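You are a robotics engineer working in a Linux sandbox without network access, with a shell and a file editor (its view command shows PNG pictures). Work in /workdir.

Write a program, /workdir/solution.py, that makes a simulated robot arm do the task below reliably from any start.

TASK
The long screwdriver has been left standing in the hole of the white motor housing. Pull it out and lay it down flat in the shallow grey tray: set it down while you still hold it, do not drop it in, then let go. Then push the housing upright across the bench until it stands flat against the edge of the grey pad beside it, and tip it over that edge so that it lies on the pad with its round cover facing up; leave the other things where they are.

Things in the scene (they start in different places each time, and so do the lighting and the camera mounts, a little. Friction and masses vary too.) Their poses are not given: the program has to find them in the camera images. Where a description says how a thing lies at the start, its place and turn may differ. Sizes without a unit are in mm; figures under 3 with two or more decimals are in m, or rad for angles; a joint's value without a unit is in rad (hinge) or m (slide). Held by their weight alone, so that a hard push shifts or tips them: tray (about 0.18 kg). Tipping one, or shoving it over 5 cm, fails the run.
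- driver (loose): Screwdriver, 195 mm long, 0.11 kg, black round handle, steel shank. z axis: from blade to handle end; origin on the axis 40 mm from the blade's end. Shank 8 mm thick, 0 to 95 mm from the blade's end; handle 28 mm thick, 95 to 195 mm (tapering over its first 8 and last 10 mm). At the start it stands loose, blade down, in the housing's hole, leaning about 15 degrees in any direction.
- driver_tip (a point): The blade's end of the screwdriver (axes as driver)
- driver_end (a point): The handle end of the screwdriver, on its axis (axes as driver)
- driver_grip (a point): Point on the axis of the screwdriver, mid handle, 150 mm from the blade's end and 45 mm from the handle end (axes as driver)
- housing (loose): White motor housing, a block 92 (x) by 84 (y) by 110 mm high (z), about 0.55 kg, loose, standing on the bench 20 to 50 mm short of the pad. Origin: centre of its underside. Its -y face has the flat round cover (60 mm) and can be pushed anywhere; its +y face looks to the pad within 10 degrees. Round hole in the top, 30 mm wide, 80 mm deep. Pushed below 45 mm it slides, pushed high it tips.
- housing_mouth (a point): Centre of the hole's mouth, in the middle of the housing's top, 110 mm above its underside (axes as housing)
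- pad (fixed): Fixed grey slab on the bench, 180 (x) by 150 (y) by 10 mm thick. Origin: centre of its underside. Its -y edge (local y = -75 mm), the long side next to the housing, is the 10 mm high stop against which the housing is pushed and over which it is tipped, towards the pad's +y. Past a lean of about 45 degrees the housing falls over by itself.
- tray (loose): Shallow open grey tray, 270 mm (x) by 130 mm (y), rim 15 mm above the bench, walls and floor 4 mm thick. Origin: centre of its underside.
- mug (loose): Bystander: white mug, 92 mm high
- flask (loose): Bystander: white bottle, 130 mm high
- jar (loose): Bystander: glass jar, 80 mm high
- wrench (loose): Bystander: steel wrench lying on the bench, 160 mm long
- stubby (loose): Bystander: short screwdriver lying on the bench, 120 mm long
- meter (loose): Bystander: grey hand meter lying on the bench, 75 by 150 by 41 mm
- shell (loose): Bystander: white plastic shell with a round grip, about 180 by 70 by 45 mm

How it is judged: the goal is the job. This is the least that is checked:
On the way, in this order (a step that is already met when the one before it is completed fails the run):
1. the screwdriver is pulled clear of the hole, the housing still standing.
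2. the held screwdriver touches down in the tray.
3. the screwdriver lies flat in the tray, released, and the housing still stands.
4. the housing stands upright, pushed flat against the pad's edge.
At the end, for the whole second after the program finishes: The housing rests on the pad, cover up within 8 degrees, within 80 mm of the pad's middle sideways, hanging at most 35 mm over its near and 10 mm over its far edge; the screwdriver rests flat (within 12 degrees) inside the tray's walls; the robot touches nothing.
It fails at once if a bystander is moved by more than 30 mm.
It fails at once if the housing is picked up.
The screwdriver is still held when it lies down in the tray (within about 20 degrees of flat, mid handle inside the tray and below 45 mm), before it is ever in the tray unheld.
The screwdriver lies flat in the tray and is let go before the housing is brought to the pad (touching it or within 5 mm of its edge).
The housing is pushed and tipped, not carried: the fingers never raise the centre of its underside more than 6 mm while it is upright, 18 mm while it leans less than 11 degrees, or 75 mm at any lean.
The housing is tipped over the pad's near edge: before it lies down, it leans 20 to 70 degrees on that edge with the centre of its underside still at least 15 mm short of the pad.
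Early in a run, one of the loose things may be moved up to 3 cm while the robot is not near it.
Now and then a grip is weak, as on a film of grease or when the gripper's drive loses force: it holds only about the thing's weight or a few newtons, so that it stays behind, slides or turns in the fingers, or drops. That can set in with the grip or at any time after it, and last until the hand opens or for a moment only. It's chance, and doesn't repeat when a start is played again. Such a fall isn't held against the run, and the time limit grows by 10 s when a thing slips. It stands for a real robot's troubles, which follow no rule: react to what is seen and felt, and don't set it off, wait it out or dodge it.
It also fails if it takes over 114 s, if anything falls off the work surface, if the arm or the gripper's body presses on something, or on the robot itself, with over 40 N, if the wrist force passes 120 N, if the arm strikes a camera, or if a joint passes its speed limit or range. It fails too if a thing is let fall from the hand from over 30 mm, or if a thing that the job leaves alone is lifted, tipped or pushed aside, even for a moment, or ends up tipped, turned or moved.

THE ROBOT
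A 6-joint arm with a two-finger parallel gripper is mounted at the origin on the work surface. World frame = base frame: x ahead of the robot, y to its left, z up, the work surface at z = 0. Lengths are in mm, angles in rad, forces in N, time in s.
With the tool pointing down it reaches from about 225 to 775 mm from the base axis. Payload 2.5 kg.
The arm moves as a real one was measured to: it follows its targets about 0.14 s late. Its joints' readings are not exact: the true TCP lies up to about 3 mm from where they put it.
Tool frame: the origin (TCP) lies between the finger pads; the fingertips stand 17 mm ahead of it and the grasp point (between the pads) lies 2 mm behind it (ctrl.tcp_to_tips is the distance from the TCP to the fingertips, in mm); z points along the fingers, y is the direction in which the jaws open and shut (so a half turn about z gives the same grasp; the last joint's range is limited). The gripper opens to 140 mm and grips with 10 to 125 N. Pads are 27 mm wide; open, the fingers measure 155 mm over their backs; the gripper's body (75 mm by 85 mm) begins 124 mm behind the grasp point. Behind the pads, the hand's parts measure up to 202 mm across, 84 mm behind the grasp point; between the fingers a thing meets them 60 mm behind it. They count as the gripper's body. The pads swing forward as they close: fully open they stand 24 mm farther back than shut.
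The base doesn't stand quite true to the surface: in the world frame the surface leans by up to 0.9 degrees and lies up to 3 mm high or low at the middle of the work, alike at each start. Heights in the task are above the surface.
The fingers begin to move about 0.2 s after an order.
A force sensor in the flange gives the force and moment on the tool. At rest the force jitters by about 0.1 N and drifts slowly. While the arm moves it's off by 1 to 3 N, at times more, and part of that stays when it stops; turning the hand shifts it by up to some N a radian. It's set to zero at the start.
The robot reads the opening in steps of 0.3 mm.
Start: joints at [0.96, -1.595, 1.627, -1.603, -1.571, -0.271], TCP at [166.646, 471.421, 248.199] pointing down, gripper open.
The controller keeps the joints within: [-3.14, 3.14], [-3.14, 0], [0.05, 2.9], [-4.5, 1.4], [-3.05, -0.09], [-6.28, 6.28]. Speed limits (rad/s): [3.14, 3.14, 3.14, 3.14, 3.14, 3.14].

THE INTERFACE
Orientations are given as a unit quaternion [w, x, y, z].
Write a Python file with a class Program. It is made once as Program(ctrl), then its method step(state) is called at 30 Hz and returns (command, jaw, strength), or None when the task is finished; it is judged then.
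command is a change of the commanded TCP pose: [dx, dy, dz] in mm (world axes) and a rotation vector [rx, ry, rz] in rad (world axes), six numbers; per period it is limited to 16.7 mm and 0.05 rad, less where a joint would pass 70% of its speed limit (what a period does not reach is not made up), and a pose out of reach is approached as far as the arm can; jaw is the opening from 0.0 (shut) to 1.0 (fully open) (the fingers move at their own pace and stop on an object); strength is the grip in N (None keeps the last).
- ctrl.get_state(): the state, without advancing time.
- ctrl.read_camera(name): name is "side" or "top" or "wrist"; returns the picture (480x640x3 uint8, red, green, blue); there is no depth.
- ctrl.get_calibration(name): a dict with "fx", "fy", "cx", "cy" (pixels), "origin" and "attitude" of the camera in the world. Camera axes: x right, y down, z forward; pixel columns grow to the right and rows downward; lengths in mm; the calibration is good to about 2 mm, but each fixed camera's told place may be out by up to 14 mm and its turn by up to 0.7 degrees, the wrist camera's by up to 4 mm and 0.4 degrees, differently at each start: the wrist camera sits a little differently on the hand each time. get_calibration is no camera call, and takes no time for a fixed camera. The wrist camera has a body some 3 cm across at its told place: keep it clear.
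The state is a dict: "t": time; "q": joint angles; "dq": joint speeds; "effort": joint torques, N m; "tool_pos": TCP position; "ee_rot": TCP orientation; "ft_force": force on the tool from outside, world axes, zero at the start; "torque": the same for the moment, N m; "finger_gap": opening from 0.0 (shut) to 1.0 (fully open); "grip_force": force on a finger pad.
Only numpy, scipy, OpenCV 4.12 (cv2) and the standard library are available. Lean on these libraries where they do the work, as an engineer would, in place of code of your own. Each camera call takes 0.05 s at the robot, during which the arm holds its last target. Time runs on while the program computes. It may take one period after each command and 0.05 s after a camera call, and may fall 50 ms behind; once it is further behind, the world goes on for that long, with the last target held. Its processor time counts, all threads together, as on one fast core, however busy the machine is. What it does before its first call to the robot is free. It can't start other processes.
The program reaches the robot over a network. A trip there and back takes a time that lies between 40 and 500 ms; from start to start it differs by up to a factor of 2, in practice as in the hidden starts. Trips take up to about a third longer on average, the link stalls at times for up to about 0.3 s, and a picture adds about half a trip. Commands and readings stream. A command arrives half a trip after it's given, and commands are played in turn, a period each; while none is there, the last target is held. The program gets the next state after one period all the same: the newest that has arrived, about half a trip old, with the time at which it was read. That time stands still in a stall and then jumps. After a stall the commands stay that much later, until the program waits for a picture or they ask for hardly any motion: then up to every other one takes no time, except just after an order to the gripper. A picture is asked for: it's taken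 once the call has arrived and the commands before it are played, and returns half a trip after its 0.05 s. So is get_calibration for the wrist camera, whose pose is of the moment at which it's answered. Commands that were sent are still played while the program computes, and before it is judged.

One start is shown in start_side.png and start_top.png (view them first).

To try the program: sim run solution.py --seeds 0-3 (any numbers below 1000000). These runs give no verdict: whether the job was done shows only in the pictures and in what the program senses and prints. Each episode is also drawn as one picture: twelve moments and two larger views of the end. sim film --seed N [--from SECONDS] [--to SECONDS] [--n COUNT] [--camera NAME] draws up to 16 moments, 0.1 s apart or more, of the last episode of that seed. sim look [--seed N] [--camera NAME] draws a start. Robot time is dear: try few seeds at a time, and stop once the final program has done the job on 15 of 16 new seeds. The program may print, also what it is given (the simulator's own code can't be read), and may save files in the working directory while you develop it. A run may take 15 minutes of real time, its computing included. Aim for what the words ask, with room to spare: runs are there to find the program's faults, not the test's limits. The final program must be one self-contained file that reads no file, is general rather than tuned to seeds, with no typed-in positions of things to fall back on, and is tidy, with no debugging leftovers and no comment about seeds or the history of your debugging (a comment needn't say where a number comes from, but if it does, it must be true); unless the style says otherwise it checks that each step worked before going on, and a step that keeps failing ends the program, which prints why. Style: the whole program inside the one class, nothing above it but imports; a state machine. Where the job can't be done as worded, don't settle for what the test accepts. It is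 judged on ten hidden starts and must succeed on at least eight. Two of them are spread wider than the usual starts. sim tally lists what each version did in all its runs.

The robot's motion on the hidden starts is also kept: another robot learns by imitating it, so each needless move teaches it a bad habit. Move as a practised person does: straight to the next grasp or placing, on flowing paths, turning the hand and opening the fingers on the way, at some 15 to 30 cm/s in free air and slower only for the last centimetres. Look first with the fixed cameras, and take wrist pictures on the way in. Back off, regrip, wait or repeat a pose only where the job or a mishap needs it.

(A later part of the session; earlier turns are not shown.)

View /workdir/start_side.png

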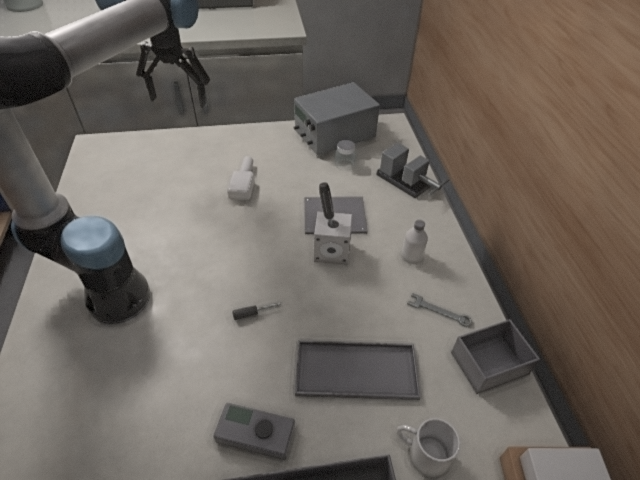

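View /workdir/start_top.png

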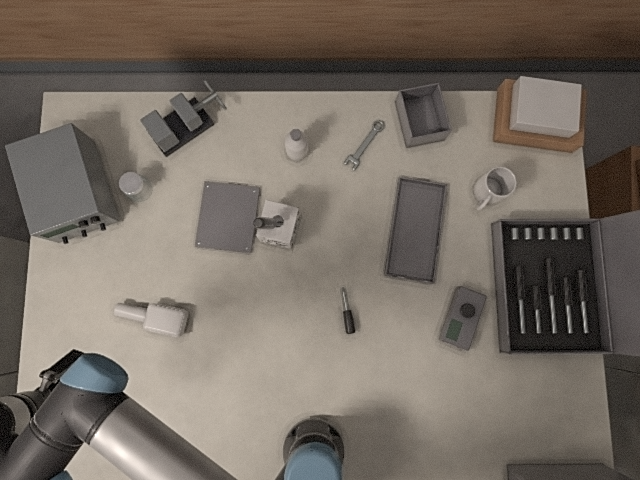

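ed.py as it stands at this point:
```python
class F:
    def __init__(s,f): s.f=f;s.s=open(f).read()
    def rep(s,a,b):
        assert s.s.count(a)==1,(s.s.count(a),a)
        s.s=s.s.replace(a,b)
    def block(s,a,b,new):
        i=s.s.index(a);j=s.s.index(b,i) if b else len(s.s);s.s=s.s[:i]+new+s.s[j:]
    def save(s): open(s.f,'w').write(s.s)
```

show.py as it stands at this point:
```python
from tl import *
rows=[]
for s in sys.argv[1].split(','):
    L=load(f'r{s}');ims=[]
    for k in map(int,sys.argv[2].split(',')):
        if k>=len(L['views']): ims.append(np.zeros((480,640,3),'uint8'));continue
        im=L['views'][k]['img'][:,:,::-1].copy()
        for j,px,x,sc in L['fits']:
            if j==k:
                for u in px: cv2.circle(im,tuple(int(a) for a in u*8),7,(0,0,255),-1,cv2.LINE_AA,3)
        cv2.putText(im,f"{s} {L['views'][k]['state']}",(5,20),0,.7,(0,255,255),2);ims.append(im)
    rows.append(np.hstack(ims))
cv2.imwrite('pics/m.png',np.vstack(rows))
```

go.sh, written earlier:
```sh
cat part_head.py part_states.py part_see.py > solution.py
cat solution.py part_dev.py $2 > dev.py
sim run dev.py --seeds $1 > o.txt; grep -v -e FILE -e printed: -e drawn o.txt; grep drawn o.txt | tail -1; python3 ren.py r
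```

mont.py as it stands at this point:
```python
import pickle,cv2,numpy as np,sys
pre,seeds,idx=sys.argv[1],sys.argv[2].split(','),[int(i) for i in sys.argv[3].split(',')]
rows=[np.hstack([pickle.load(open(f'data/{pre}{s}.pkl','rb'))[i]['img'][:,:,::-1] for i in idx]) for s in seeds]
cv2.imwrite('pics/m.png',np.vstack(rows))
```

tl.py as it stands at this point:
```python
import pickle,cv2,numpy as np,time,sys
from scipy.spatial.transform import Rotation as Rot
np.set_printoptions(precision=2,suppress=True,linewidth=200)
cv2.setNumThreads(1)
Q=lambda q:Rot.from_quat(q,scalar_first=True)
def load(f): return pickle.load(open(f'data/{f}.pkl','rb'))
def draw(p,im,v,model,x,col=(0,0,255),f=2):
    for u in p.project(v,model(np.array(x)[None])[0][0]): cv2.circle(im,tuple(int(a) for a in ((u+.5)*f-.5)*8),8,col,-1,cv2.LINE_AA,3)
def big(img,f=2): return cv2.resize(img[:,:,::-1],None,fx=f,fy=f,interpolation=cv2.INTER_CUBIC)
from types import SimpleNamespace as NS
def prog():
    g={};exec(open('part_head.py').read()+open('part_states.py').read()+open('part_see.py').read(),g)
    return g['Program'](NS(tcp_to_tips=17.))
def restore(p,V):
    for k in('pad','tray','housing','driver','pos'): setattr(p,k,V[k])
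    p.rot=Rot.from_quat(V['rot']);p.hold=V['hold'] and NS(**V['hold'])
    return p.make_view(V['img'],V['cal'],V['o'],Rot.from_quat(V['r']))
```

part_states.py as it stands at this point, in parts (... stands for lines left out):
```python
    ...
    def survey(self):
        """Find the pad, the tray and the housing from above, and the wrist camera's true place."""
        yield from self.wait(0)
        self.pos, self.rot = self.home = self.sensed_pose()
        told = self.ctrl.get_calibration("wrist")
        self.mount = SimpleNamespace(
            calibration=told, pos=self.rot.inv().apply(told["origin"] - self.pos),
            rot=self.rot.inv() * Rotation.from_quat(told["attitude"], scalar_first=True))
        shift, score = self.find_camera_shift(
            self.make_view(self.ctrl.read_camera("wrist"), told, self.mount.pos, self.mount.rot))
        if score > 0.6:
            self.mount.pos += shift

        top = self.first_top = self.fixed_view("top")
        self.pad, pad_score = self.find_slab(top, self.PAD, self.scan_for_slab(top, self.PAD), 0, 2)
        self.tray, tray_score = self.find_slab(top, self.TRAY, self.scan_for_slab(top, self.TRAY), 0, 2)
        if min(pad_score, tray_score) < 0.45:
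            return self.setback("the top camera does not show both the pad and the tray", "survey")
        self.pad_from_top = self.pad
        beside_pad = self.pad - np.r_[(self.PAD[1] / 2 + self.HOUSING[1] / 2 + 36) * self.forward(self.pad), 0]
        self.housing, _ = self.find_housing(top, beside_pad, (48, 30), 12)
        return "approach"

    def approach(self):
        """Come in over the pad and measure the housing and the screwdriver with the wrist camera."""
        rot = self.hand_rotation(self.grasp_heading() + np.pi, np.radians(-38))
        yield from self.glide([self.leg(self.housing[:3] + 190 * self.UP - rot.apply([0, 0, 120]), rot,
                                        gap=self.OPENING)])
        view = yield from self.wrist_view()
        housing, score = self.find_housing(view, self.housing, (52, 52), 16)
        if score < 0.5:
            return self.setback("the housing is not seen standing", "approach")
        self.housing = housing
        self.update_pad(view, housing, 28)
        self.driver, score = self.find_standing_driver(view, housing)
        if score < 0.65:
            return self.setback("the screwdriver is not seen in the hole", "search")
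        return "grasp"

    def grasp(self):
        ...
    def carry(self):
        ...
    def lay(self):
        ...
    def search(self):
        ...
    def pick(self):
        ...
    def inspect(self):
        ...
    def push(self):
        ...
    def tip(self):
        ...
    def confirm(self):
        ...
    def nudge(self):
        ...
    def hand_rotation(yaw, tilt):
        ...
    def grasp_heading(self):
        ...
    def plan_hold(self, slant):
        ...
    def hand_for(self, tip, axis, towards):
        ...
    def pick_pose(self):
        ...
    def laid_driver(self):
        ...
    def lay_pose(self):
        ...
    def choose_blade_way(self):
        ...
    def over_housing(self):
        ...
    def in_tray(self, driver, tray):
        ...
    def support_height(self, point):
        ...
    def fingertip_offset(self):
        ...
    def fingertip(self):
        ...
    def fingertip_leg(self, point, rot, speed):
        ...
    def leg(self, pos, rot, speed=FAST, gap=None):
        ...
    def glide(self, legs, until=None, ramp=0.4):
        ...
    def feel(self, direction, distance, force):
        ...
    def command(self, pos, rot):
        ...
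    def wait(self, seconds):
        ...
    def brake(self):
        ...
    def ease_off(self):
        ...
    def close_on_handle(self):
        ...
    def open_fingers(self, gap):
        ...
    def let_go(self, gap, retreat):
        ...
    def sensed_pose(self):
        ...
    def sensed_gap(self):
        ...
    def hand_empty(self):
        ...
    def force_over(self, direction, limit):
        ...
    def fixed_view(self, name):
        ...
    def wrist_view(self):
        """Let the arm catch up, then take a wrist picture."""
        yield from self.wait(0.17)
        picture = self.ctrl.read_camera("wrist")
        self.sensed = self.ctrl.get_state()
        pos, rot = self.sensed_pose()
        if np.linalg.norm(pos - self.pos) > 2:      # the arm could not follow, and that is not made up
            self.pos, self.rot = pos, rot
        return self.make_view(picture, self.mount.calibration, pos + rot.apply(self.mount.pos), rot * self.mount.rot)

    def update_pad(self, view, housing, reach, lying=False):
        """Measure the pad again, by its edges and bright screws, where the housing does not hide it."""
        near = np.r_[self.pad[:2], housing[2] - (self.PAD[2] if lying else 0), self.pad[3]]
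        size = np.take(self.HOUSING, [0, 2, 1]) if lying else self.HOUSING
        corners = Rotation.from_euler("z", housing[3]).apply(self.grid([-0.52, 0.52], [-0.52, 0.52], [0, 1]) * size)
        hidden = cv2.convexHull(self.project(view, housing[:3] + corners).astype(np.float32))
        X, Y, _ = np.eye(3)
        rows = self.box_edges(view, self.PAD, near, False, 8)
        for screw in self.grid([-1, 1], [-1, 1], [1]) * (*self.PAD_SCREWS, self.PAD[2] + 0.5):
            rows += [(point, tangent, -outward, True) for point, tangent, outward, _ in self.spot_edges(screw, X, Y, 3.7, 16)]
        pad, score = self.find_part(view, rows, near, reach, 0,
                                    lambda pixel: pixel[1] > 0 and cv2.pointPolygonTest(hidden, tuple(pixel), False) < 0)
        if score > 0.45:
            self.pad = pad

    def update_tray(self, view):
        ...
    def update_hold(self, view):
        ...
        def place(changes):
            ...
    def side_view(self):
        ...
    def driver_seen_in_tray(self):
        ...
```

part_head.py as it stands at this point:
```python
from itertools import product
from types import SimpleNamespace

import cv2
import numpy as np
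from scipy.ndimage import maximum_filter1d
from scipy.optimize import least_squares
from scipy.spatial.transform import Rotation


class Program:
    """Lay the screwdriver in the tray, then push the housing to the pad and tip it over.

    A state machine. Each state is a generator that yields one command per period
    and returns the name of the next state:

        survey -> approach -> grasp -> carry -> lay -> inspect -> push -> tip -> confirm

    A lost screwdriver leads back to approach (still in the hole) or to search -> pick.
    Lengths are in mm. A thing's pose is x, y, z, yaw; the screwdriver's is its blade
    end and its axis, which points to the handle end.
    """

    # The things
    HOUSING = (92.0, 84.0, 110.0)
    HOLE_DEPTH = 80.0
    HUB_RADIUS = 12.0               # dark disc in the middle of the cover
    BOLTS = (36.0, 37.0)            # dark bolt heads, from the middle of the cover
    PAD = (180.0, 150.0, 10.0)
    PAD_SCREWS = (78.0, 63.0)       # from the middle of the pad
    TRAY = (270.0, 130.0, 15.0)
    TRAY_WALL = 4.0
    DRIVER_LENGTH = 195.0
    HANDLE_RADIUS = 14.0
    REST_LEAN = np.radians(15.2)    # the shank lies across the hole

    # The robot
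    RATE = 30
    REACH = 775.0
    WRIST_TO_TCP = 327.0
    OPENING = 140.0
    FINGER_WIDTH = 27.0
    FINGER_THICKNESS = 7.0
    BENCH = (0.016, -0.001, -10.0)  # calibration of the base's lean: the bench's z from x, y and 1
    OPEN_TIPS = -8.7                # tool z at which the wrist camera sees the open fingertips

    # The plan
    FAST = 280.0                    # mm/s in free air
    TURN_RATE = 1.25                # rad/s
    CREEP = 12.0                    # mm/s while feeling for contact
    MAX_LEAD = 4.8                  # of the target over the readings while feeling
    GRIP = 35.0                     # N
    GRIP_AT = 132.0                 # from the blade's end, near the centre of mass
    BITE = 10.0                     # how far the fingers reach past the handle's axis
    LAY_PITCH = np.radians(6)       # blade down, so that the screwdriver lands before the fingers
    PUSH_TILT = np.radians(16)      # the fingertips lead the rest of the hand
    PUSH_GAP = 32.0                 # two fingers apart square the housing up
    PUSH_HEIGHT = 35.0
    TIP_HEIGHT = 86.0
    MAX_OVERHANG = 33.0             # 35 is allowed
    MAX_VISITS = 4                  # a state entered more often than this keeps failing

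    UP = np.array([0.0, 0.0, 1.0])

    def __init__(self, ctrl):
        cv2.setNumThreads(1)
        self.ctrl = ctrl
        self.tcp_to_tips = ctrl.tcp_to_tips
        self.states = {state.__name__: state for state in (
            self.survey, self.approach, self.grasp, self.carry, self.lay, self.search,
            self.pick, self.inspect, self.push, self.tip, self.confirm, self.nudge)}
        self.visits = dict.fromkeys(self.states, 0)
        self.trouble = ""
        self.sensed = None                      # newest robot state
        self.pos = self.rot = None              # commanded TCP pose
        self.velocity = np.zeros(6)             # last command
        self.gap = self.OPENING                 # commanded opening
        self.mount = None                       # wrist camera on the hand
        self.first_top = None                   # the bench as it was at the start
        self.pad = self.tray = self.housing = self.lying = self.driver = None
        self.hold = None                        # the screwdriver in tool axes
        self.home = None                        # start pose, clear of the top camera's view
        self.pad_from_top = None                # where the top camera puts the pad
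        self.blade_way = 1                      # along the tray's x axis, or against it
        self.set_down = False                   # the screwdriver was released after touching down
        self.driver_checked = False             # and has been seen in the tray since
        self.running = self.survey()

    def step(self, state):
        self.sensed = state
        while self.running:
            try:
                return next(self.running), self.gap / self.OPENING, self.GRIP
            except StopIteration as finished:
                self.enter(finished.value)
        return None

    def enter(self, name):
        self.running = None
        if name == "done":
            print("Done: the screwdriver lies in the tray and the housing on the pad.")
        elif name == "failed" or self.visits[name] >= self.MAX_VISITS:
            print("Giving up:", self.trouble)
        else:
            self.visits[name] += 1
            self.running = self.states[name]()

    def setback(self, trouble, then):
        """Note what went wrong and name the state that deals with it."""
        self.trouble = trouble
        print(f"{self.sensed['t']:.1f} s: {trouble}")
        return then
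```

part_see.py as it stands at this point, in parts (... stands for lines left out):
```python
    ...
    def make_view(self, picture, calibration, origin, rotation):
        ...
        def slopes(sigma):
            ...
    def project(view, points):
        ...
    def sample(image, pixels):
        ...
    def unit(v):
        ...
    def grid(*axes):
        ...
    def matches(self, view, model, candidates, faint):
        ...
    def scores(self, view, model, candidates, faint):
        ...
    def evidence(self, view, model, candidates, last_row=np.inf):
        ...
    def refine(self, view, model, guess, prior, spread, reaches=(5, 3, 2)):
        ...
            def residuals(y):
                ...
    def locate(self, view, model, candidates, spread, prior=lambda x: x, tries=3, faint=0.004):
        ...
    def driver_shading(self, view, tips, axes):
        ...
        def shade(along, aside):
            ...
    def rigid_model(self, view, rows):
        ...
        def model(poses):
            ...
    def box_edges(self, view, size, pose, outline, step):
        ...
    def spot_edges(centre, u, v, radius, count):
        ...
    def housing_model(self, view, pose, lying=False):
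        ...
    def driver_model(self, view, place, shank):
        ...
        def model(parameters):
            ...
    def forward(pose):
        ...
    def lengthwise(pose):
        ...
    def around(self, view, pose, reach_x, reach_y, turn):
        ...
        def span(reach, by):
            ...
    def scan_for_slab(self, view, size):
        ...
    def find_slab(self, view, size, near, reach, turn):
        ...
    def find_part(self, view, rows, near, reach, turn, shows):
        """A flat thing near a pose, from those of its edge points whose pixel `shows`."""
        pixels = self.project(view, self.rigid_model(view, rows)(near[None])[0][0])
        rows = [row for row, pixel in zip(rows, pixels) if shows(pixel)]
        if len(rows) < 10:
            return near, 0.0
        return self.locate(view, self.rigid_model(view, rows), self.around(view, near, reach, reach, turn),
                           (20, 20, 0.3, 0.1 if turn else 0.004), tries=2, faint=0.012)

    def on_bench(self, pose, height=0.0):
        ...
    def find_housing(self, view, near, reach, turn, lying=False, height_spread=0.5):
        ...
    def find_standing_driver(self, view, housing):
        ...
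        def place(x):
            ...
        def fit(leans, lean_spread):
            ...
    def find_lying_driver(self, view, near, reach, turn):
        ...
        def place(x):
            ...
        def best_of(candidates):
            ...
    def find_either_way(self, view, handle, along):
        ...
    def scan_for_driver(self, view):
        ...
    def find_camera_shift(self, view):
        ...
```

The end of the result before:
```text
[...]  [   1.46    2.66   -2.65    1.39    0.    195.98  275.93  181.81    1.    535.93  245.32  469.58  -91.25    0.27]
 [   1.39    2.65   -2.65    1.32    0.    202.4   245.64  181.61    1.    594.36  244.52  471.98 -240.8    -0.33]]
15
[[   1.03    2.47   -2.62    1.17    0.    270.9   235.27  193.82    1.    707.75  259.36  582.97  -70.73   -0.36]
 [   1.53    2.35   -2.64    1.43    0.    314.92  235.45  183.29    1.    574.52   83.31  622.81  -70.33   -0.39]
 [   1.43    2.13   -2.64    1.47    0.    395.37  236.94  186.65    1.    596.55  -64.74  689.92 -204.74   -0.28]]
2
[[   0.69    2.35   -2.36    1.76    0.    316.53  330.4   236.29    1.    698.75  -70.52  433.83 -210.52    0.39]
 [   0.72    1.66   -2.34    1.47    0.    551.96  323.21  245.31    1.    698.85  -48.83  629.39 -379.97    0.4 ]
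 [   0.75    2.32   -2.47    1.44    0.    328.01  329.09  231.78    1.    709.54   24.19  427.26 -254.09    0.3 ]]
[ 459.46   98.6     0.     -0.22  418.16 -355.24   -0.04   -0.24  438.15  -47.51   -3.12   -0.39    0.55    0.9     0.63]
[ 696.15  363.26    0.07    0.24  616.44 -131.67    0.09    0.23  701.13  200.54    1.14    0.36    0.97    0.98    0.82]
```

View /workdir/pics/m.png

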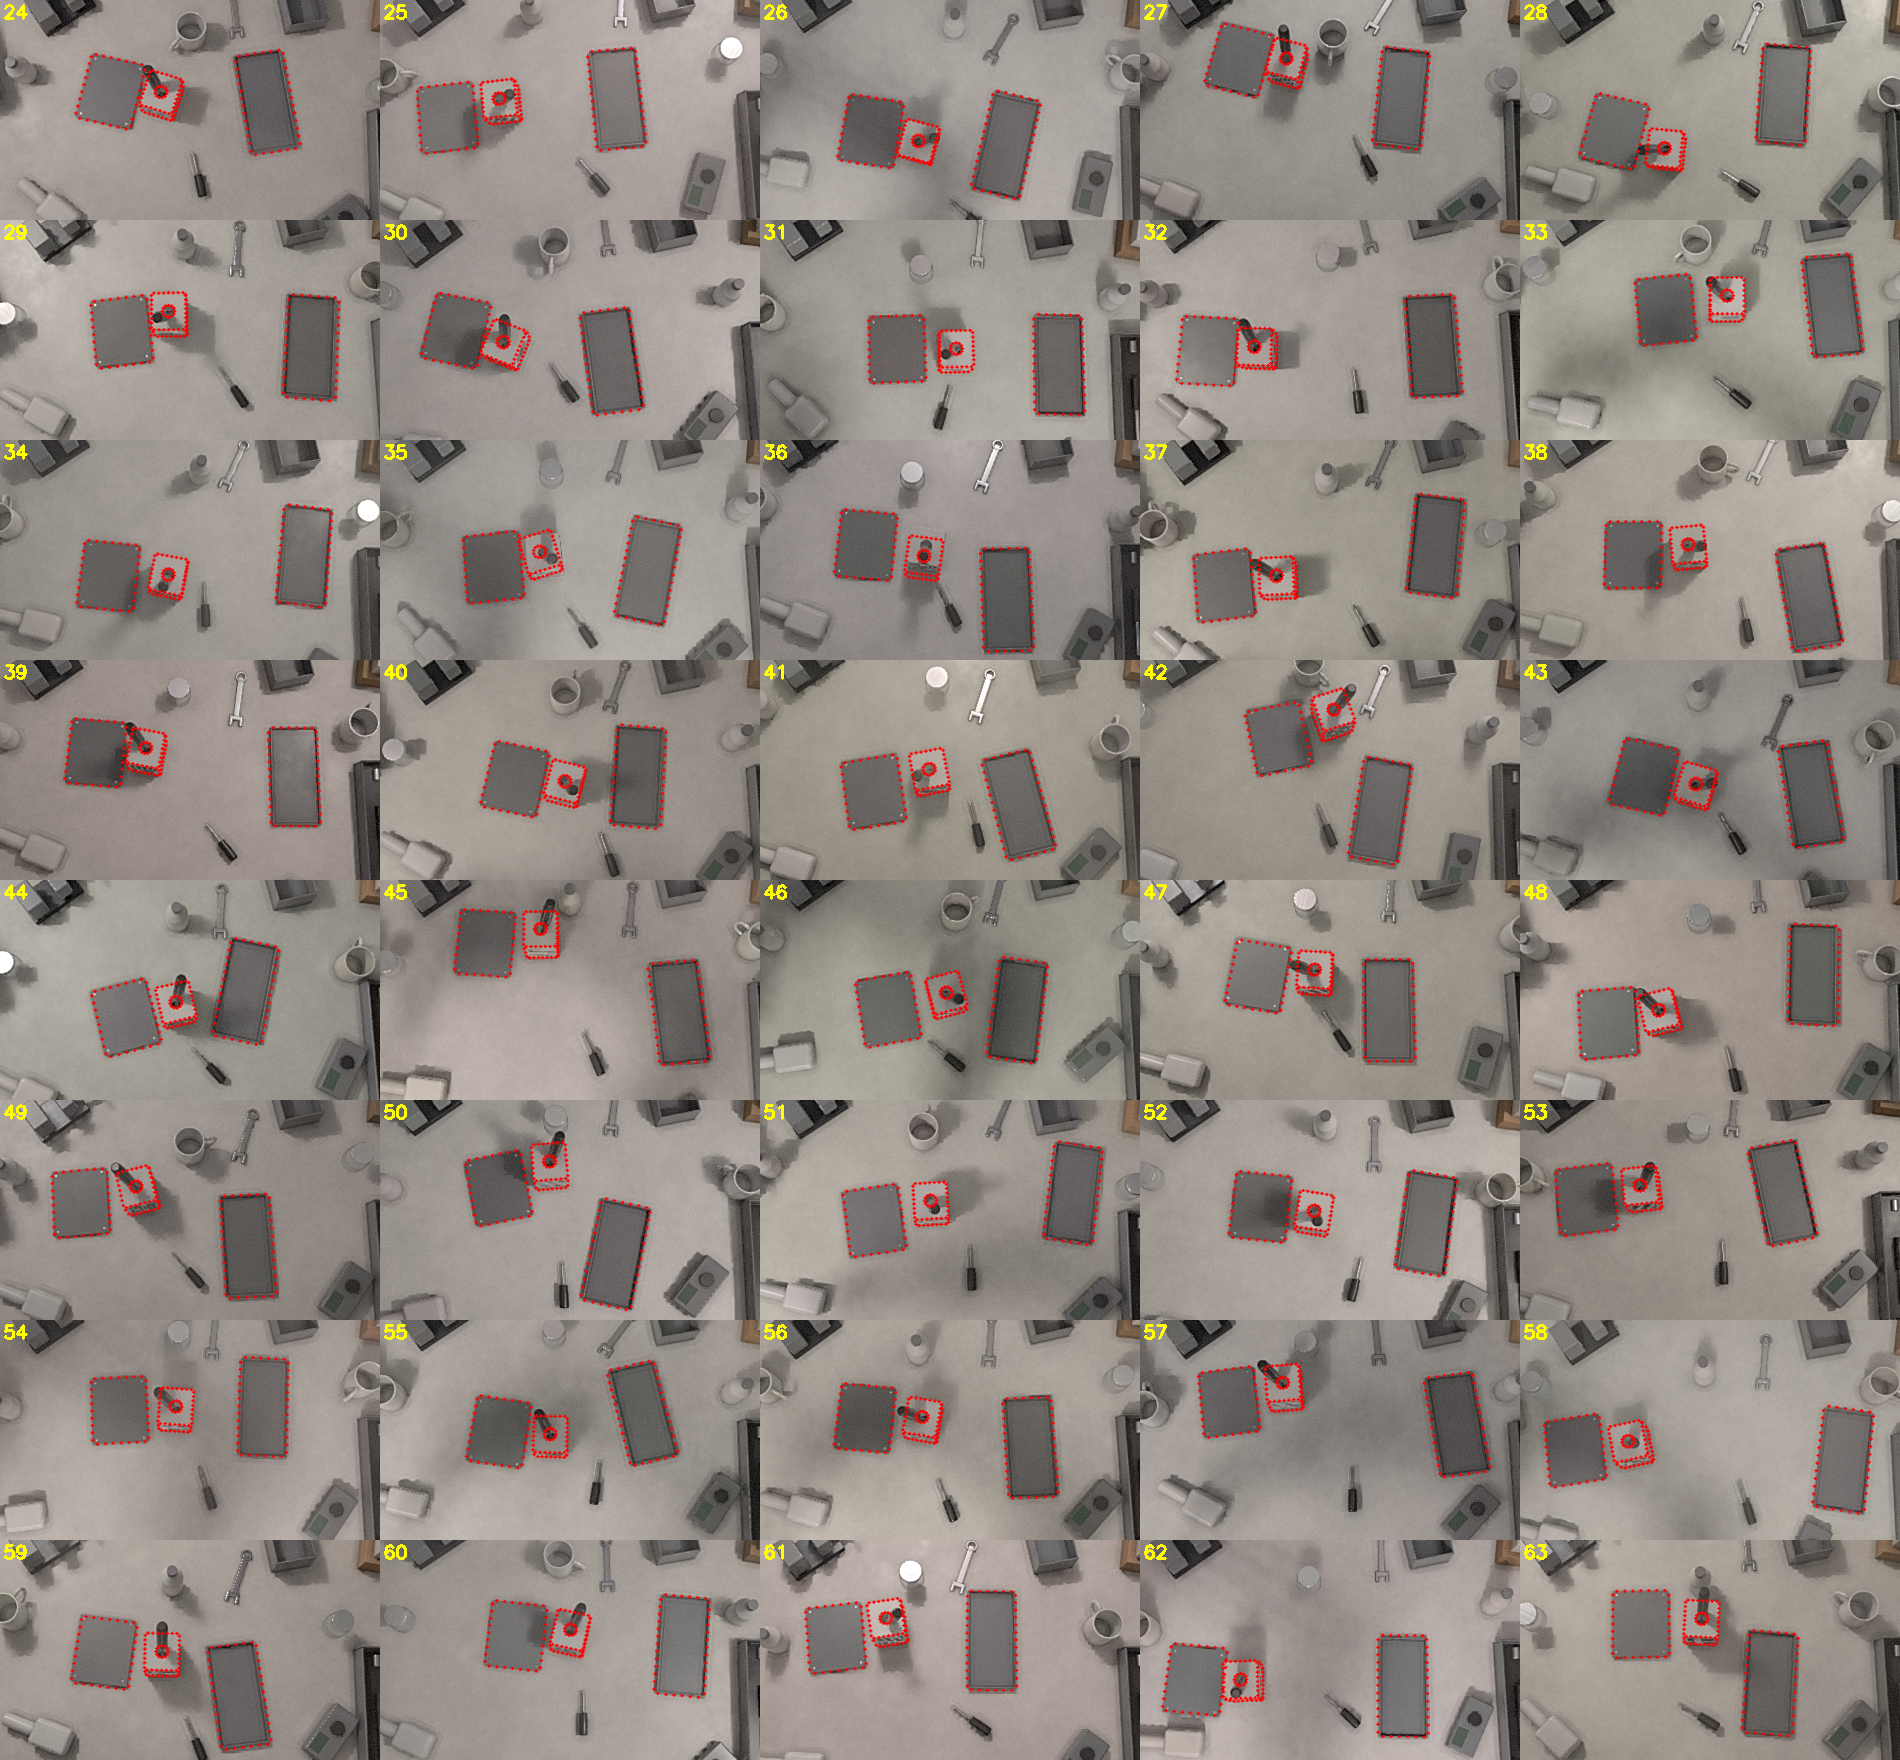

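```bash
cd /workdir; cat > t10.py <<'E'
from tl import *
p=prog();ims=[]
for s in(27,0,45,61,42,63,57,50):
    D=load(f'start{s}');c=D['top_cal'];v=p.make_view(D['top'],c,c['origin'],Q(c['attitude']))
    pad,a=p.find_slab(v,p.PAD,p.scan_for_slab(v,p.PAD),0,2);h,cc=p.find_housing(v,pad-np.r_[p.forward(pad)*153,0],(48,30),12)
    X,Y=np.meshgrid(np.arange(-100,200,.6),np.arange(100,-200,-.6));P=h[:3]+X[...,None]*p.lengthwise(pad)+Y[...,None]*p.forward(pad)+[0,0,92]
    im=p.sample(D['top'][:,:,::-1].copy(),p.project(v,P));f=lambda x,y:(int((x+100)/.6),int((100-y)/.6))
    cv2.rectangle(im,f(-24,-42-33),f(24,-42-62),(0,0,255),1);cv2.rectangle(im,f(-24,-42-15),f(24,-42-43),(0,255,0),1);cv2.putText(im,str(s),(3,18),0,.6,(0,255,255),2);ims.append(im);print(s,h,pad)
cv2.imwrite('pics/m.png',np.vstack([np.hstack(ims[:4]),np.hstack(ims[4:])]))
E
python3 t10.py; sim look --seed 27 --camera side
```

View /workdir/pics/m.png

```text
27 [657.06 105.11   0.42  -0.22] [678.16 241.61   0.04  -0.22]
0 [612.23 120.44  -0.31   0.04] [589.59 261.59   0.04   0.15]
45 [701.13  59.17   1.14   0.01] [696.15 215.82   0.06  -0.07]
61 [629.97 128.16  -0.08   0.16] [603.43 275.76   0.05   0.11]
42 [685.04 -45.3    1.01   0.36] [630.63  98.6    0.     0.24]
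63 [595.37 -33.24  -0.43  -0.06] [605.98 127.41   0.06   0.01]
57 [660.24 117.85   0.41   0.07] [640.29 273.93   0.06   0.12]
50 [643.05  13.25   0.25   0.08] [598.77 152.14   0.05   0.2 ]
picture: /workdir/pics/look_5.png
```

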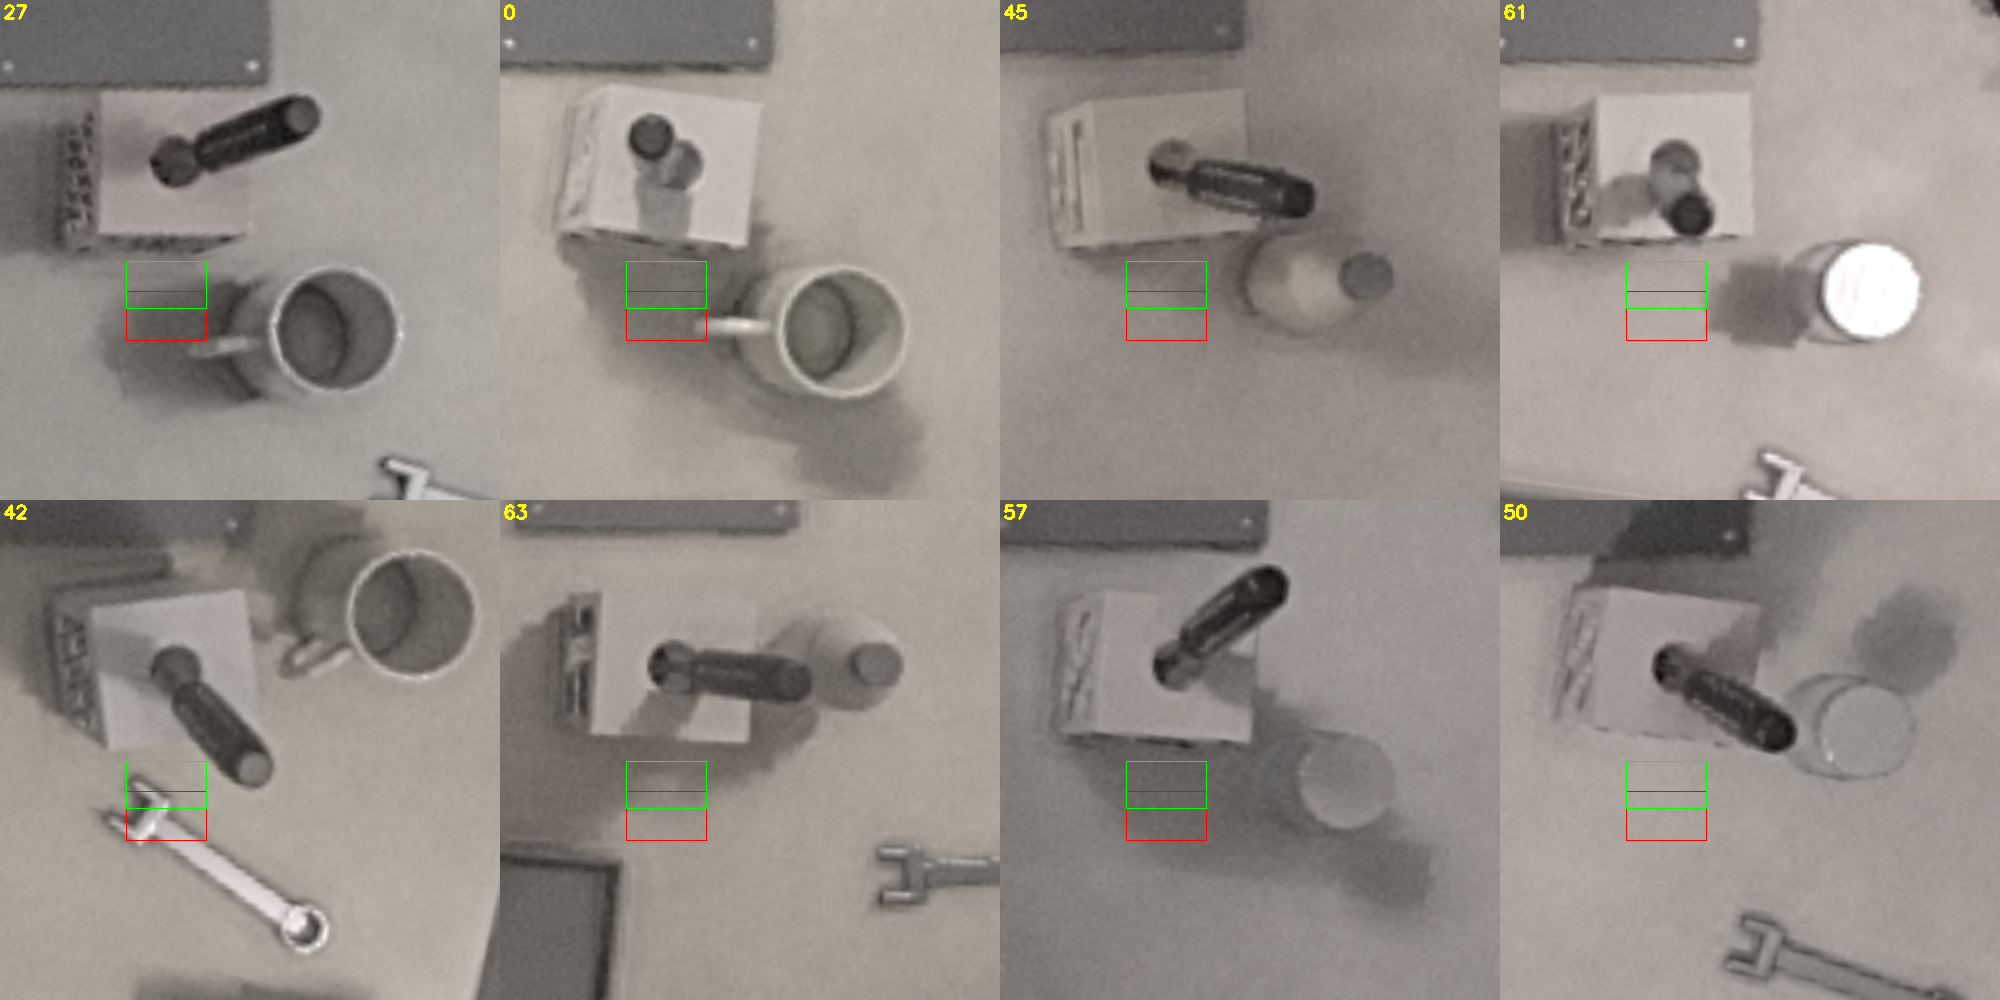

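```bash
cd /workdir; python3 - <<'E'
from ed import F
f=F('part_states.py')
f.rep("min(pad_score, tray_score) < 0.45","min(pad_score, tray_score) < 0.35")
f.rep("        housing, score = self.find_housing(view, self.housing, (52, 52), 16)","        reach = 56 if self.visits[\"approach\"] == 1 else 80\n        housing, score = self.find_housing(view, self.housing, (reach, reach), 16)")
f.rep("        if np.linalg.norm(pos - self.pos) > 2:      # the arm could not follow, and that is not made up\n            self.pos, self.rot = pos, rot","        if np.linalg.norm(pos - self.pos) > 2 or (rot * self.rot.inv()).magnitude() > 0.01:\n            self.pos, self.rot = pos, rot       # what the arm could not follow is not made up")
f.save()
f=F('part_head.py');f.rep("PUSH_GAP = 32.0","PUSH_GAP = 25.0");f.rep("TURN_RATE = 1.25","TURN_RATE = 1.18");f.save()
E
bash go.sh 27,45,42,36,44,62 | cut -c1-230; sim tally | tail -4
```

```text
seed 27: ran (22.54 s, 0.39 s of it while the program computed)
  peaks (forces smoothed over 0.04 s; joint_speed as a share of its limit): {'wrist_N': 27.1, 'joint_speed': 0.28}
    0.0 survey>approach  camera_s[ 0.8   2.96  1.55 -0.  ]=0.98 part[678.15 241.67   0.04  -0.22]=0.91 part[ 584.82 -205.71    0.04   -0.1 ]=0.89 housing[656.94 105.02   0.43  -0.24]=0.73
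    3.9 approach>grasp  housing[650.03 109.31  -0.04  -0.24]=0.83 part[675.96 246.68   0.05  -0.22]=0.76 fit[ 0.27  0.02  0.63 -0.98 -1.35]=0.95
    5.9 grasp>carry 
    9.8 carry>lay  part[ 585.36 -221.21   -0.39   -0.11]=0.92
    12.8 lay>inspect  dz -4.3
    15.5 inspect>push  part[ 576.85 -228.47   -0.43   -0.11]=0.94 housing[648.39 111.68  -0.79  -0.23]=0.95 part[674.13 249.69  -0.84  -0.21]=0.90
    18.4 push>tip 
    19.6 tip>confirm 
    The housing lies 4 mm from the pad's middle and 31.8 mm over its near edge.
    21.1 confirm>done  housing[667.77 196.24  10.51  -0.22]=0.99 part[674.98 247.67   0.55  -0.22]=0.89
    Done: the screwdriver lies in the tray and the housing on the pad.
seed 45: ran (23.81 s, 0.4 s of it while the program computed)
  peaks (forces smoothed over 0.04 s; joint_speed as a share of its limit): {'wrist_N': 20.46, 'joint_speed': 0.27}
    0.0 survey>approach  camera_s[-1.12  0.32  1.14 -0.  ]=0.95 part[695.73 216.12   0.07  -0.06]=0.94 part[ 505.11 -303.99    0.02    0.09]=0.96 housing[700.75  59.24   1.04   0.01]=0.78
    4.6 approach>grasp  housing[686.48  68.28   0.97  -0.  ]=0.85 part[682.21 225.81   0.97  -0.06]=0.67 fit[ 0.27  5.52  0.84 -1.24 -0.99]=0.93
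    6.5 grasp>carry 
    10.2 carry>lay  part[ 469.6  -315.79   -1.62    0.08]=0.87
    13.3 lay>inspect  dz -3.9
    16.3 inspect>push  part[ 471.86 -304.05   -1.59    0.09]=0.95 housing[685.55  70.59  -0.89   0.02]=0.94 part[681.38 229.12  -1.04  -0.06]=0.89
    19.6 push>tip 
    20.9 tip>confirm 
    The housing lies 14 mm from the pad's middle and 31.6 mm over its near edge.
    22.4 confirm>done  housing[692.29 174.18  11.44  -0.06]=0.99 part[681.58 226.49   0.98  -0.06]=0.85
    Done: the screwdriver lies in the tray and the housing on the pad.
seed 42: ran (24.24 s, 0.42 s of it while the program computed)
  peaks (forces smoothed over 0.04 s; joint_speed as a share of its limit): {'wrist_N': 20.3, 'joint_speed': 0.35}
    0.0 survey>approach  camera_s[ 0.42 -1.39  0.16 -0.  ]=0.97 part[637.45  96.95   0.02   0.32]=0.53 part[ 441.79 -180.38    0.09   -0.15]=0.92 housing[684.97 -45.22   1.01   0.36]=0.72
    4.6 approach>grasp  housing[677.18 -36.19   0.95   0.36]=0.80 part[625.84  93.1    0.96   0.32]=0.48 fit[ 0.27  5.09  1.58 -0.01 -0.49]=0.81
    6.6 grasp>carry 
    10.4 carry>lay  part[ 448.84 -189.44   -2.85   -0.16]=0.92
    13.1 lay>inspect  dz -0.2
    16.2 inspect>push  part[ 460.5  -183.46   -2.86   -0.15]=0.89 housing[678.18 -36.45   1.53   0.38]=0.88 part[627.69  99.47   1.61   0.32]=0.37
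    19.9 push>tip 
    21.1 tip>confirm 
    The housing lies 11 mm from the pad's middle and 25.7 mm over its near edge.
    22.7 confirm>done  housing[650.94  53.33  11.92   0.23]=0.98 part[625.65  92.28   1.97   0.33]=0.28
    Done: the screwdriver lies in the tray and the housing on the pad.
seed 36: ran (24.29 s, 0.43 s of it while the program computed)
  peaks (forces smoothed over 0.04 s; joint_speed as a share of its limit): {'wrist_N': 25.53, 'joint_speed': 0.52}
    0.0 survey>approach  camera_s[ 1.13  1.59  2.11 -0.  ]=0.97 part[558.86 178.5    0.05  -0.07]=0.89 part[ 418.23 -198.28    0.01    0.04]=0.94 housing[513.96  22.17  -1.77  -0.13]=0.65
    4.3 approach>grasp  housing[541.2   22.38  -1.62  -0.15]=0.70 part[561.23 183.22  -1.65  -0.07]=0.80 fit[ 0.27  3.04 -0.9  -0.89 -2.46]=0.88
    6.4 grasp>carry 
    10.1 carry>lay  part[ 423.23 -207.37   -3.02    0.02]=0.92
    13.6 lay>inspect  dz -4.6
    16.4 inspect>push  part[ 418.05 -210.28   -3.04    0.03]=0.87 housing[541.55  25.18  -1.69  -0.13]=0.91 part[559.6  187.19  -1.89  -0.06]=0.88
    19.8 push>tip 
    21.1 tip>confirm 
    The housing lies -9 mm from the pad's middle and 30.1 mm over its near edge.
    22.7 confirm>done  housing[548.97 135.89   7.82  -0.07]=0.96 part[560.86 185.32  -1.68  -0.07]=0.90
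    Done: the screwdriver lies in the tray and the housing on the pad.
seed 44: ran (22.27 s, 0.19 s of it while the program computed)
  peaks (forces smoothed over 0.04 s; joint_speed as a share of its limit): {'wrist_N': 21.19, 'joint_speed': 0.4}
    0.0 survey>approach  camera_s[-0.46 -2.23 -2.62 -0.  ]=0.98 part[501.52 153.98   0.03   0.24]=0.87 part[ 564.7  -167.85    0.01   -0.24]=0.93 housing[523.32  19.    -1.6    0.21]=0.76
    3.5 approach>grasp  housing[513.5   17.14  -1.88   0.19]=0.82 part[495.73 156.66  -1.95   0.23]=0.87 fit[ 0.27  5.88  0.52 -0.85 -0.34]=0.93
    5.5 grasp>carry 
    9.2 carry>lay  part[ 544.44 -145.6    -0.8    -0.25]=0.82
    12.2 lay>inspect  dz -4.4
    15.4 inspect>push  part[ 551.61 -159.07   -0.87   -0.25]=0.93 housing[512.13  19.5   -3.33   0.19]=0.88 part[493.19 159.87  -3.36   0.24]=0.79
    18.3 push>tip 
    19.4 tip>confirm 
    The housing lies -16 mm from the pad's middle and 31.0 mm over its near edge.
    20.9 confirm>done  housing[491.64 104.57   8.4    0.23]=0.98 part[494.55 157.79  -2.12   0.24]=0.84
    Done: the screwdriver lies in the tray and the housing on the pad.
seed 62: ran (22.15 s, 0.47 s of it while the program computed)
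  peaks (forces smoothed over 0.04 s; joint_speed as a share of its limit): {'wrist_N': 32.76, 'joint_speed': 0.46}
    0.0 survey>approach  camera_s[-1.54 -0.44 -0.78 -0.  ]=0.98 part[459.36 327.06   0.02  -0.11]=0.84 part[ 434.59 -227.4    -0.05   -0.03]=0.97 housing[446.77 189.61  -3.04   0.02]=0.74
    3.2 approach>grasp  housing[461.83 195.49  -2.58  -0.01]=0.82 part[471.62 334.68  -2.29  -0.11]=0.86 fit[ 0.27  3.33 -0.28 -0.71 -1.46]=0.81
    5.2 grasp>carry 
    9.0 carry>lay  part[ 426.98 -218.48   -2.81   -0.04]=0.90
    12.3 lay>inspect  dz -5.7
    15.0 inspect>push  part[ 422.97 -230.26   -2.85   -0.04]=0.95 housing[461.21 197.53  -2.13   0.  ]=0.85 part[469.69 337.32  -2.55  -0.11]=0.81
    18.0 push>tip 
    19.3 tip>confirm 
    The housing lies 8 mm from the pad's middle and 31.8 mm over its near edge.
    20.7 confirm>done  housing[472.41 283.41   7.3   -0.11]=0.92 part[470.06 335.73  -2.74  -0.11]=0.84
    Done: the screwdriver lies in the tray and the housing on the pad.
6 run
seed 62 drawn, picture: /workdir/pics/film_112_62.png
version 16, dev.py: 1 runs, on seeds 5; peak wrist force 24 N, highest fall 2 mm, largest shift of a thing to be left alone 0 mm
version 17, probe.py: 40 runs, on seeds 24-63; peak wrist force 0 N, highest fall 0 mm, largest shift of a thing to be left alone 0 mm
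version 18, dev.py: 6 runs, on seeds 27,36,42,44-45,62; peak wrist force 33 N, highest fall 2 mm, largest shift of a thing to be left alone 0 mm
The program as it stands hasn't run.
```

```bash
cd /workdir; python3 - <<'E'
from ed import F
f=F('part_states.py')
f.rep("self.scan_for_slab(top, self.PAD), 0, 2)","self.scan_for_slab(top, self.PAD), 8, 8)")
f.rep("self.scan_for_slab(top, self.TRAY), 0, 2)","self.scan_for_slab(top, self.TRAY), 8, 4)")
f.rep("self.find_part(view, rows, near, reach, 0,","self.find_part(view, rows, near, reach, 8,")
f.save()
f=F('part_see.py')
f.rep("(20, 20, 0.3, 0.1 if turn else 0.004), tries=2","(20, 20, 0.3, 0.03), tries=3")
f.save()
E
cat > t11.py <<'E'
from tl import *
p=prog()
ol=p.locate
def loc(v,m,*a,**k):
    t=time.time();x,sc=ol(v,m,*a,**k);print('[%.0f %.0f %.3f] %.2f %.2fs'%(x[0],x[1],x[3],sc,time.time()-t),end='  ');return x,sc
p.locate=loc
for s in(42,27,45,36,44,62,0,1,2,3,4,5,7,8,9,10,14,15):
    L=load(f'r{s}');V=L['views'];print('\n',s,end=' ')
    v=restore(p,V[1]);p.find_slab(v,p.PAD,p.scan_for_slab(v,p.PAD),8,8);pad=None
    for k,W in enumerate(V):
        if W['name']=='wrist' and W['state'] in('approach','inspect','confirm'):
            v=restore(p,W);h=[f for f in L['fits'] if f[0]==k][0][2]
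            if pad is not None:p.pad=pad
            p.update_pad(v,h,28 if k==2 else 10,W['state']=='confirm');pad=p.pad
print()
p.locate=ol;S=[]
for s in range(64):
    D=load(f'start{s}');c=D['top_cal'];v=p.make_view(D['top'],c,c['origin'],Q(c['attitude']));S.append(p.find_slab(v,p.PAD,p.scan_for_slab(v,p.PAD),8,8)[1])
print(np.sort(S)[:8])
E
OMP_NUM_THREADS=1 python3 t11.py; python3 show.py 42 1,2,4,6
```

View /workdir/pics/m.png

```text

 42 [637 97 0.312] 0.55 0.12s  [630 102 0.226] 0.82 0.13s  [629 102 0.240] 0.77 0.07s  [630 101 0.235] 0.78 0.07s  
 27 [681 241 -0.219] 0.92 0.06s  [676 247 -0.221] 0.76 0.06s  [674 250 -0.212] 0.91 0.05s  [675 248 -0.222] 0.90 0.07s  
 45 [696 216 -0.061] 0.94 0.05s  [682 226 -0.062] 0.67 0.08s  [681 229 -0.058] 0.89 0.06s  [682 226 -0.062] 0.85 0.06s  
 36 [556 179 -0.067] 0.95 0.10s  [561 183 -0.074] 0.80 0.13s  [559 187 -0.058] 0.88 0.07s  [561 185 -0.070] 0.90 0.08s  
 44 [502 156 0.260] 0.89 0.07s  [496 157 0.230] 0.88 0.09s  [493 160 0.243] 0.79 0.08s  [495 158 0.235] 0.85 0.07s  
 62 [459 327 -0.111] 0.84 0.07s  [472 335 -0.111] 0.86 0.09s  [470 337 -0.105] 0.80 0.06s  [470 336 -0.110] 0.84 0.07s  
 0 [590 262 0.144] 0.94 0.06s  [576 261 0.153] 0.75 0.11s  [573 267 0.163] 0.86 0.06s  [575 265 0.158] 0.84 0.06s  
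 1 [488 352 0.146] 0.96 0.05s  [497 332 0.140] 0.87 0.08s  [495 335 0.150] 0.74 0.06s  [495 334 0.148] 0.80 0.07s  
 2 [642 306 -0.065] 0.76 0.06s  [625 302 -0.088] 0.77 0.08s  [625 305 -0.095] 0.90 0.06s  [626 304 -0.102] 0.92 0.07s  
 3 [453 276 0.046] 0.83 0.07s  [455 285 0.051] 0.51 0.07s  [455 290 0.052] 0.78 0.06s  [456 288 0.042] 0.82 0.06s  
 4 [597 350 0.158] 0.97 0.05s  [603 350 0.167] 0.91 0.09s  [600 353 0.177] 0.90 0.07s  [602 352 0.172] 0.92 0.06s  
 5 [555 134 -0.205] 0.97 0.07s  [556 136 -0.208] 0.72 0.10s  [556 139 -0.199] 0.87 0.07s  [554 138 -0.197] 0.87 0.07s  [555 139 -0.197] 0.88 0.06s  
 7 [585 143 -0.122] 0.86 0.07s  [586 143 -0.136] 0.92 0.07s  [583 148 -0.123] 0.90 0.07s  [584 145 -0.133] 0.90 0.07s  
 8 [475 283 0.134] 0.93 0.06s  [469 290 0.136] 0.81 0.07s  [467 291 0.172] 0.78 0.06s  [470 290 0.142] 0.92 0.05s  
 9 [515 323 0.088] 0.90 0.06s  [498 316 0.099] 0.67 0.07s  [495 321 0.108] 0.83 0.06s  [497 320 0.098] 0.86 0.06s  
 10 [437 109 -0.049] 0.93 0.06s  [433 106 -0.055] 0.78 0.07s  [431 112 -0.042] 0.79 0.06s  [434 109 -0.052] 0.85 0.06s  
 14 [521 301 -0.155] 0.93 0.06s  [530 287 -0.182] 0.85 0.07s  [527 292 -0.164] 0.82 0.09s  [528 289 -0.173] 0.86 0.05s  
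 15 [468 307 -0.134] 0.91 0.05s  [469 297 -0.147] 0.95 0.06s  [465 301 -0.138] 0.90 0.06s  [466 299 -0.144] 0.95 0.05s  
[0.55 0.55 0.69 0.7  0.72 0.76 0.78 0.79]
```

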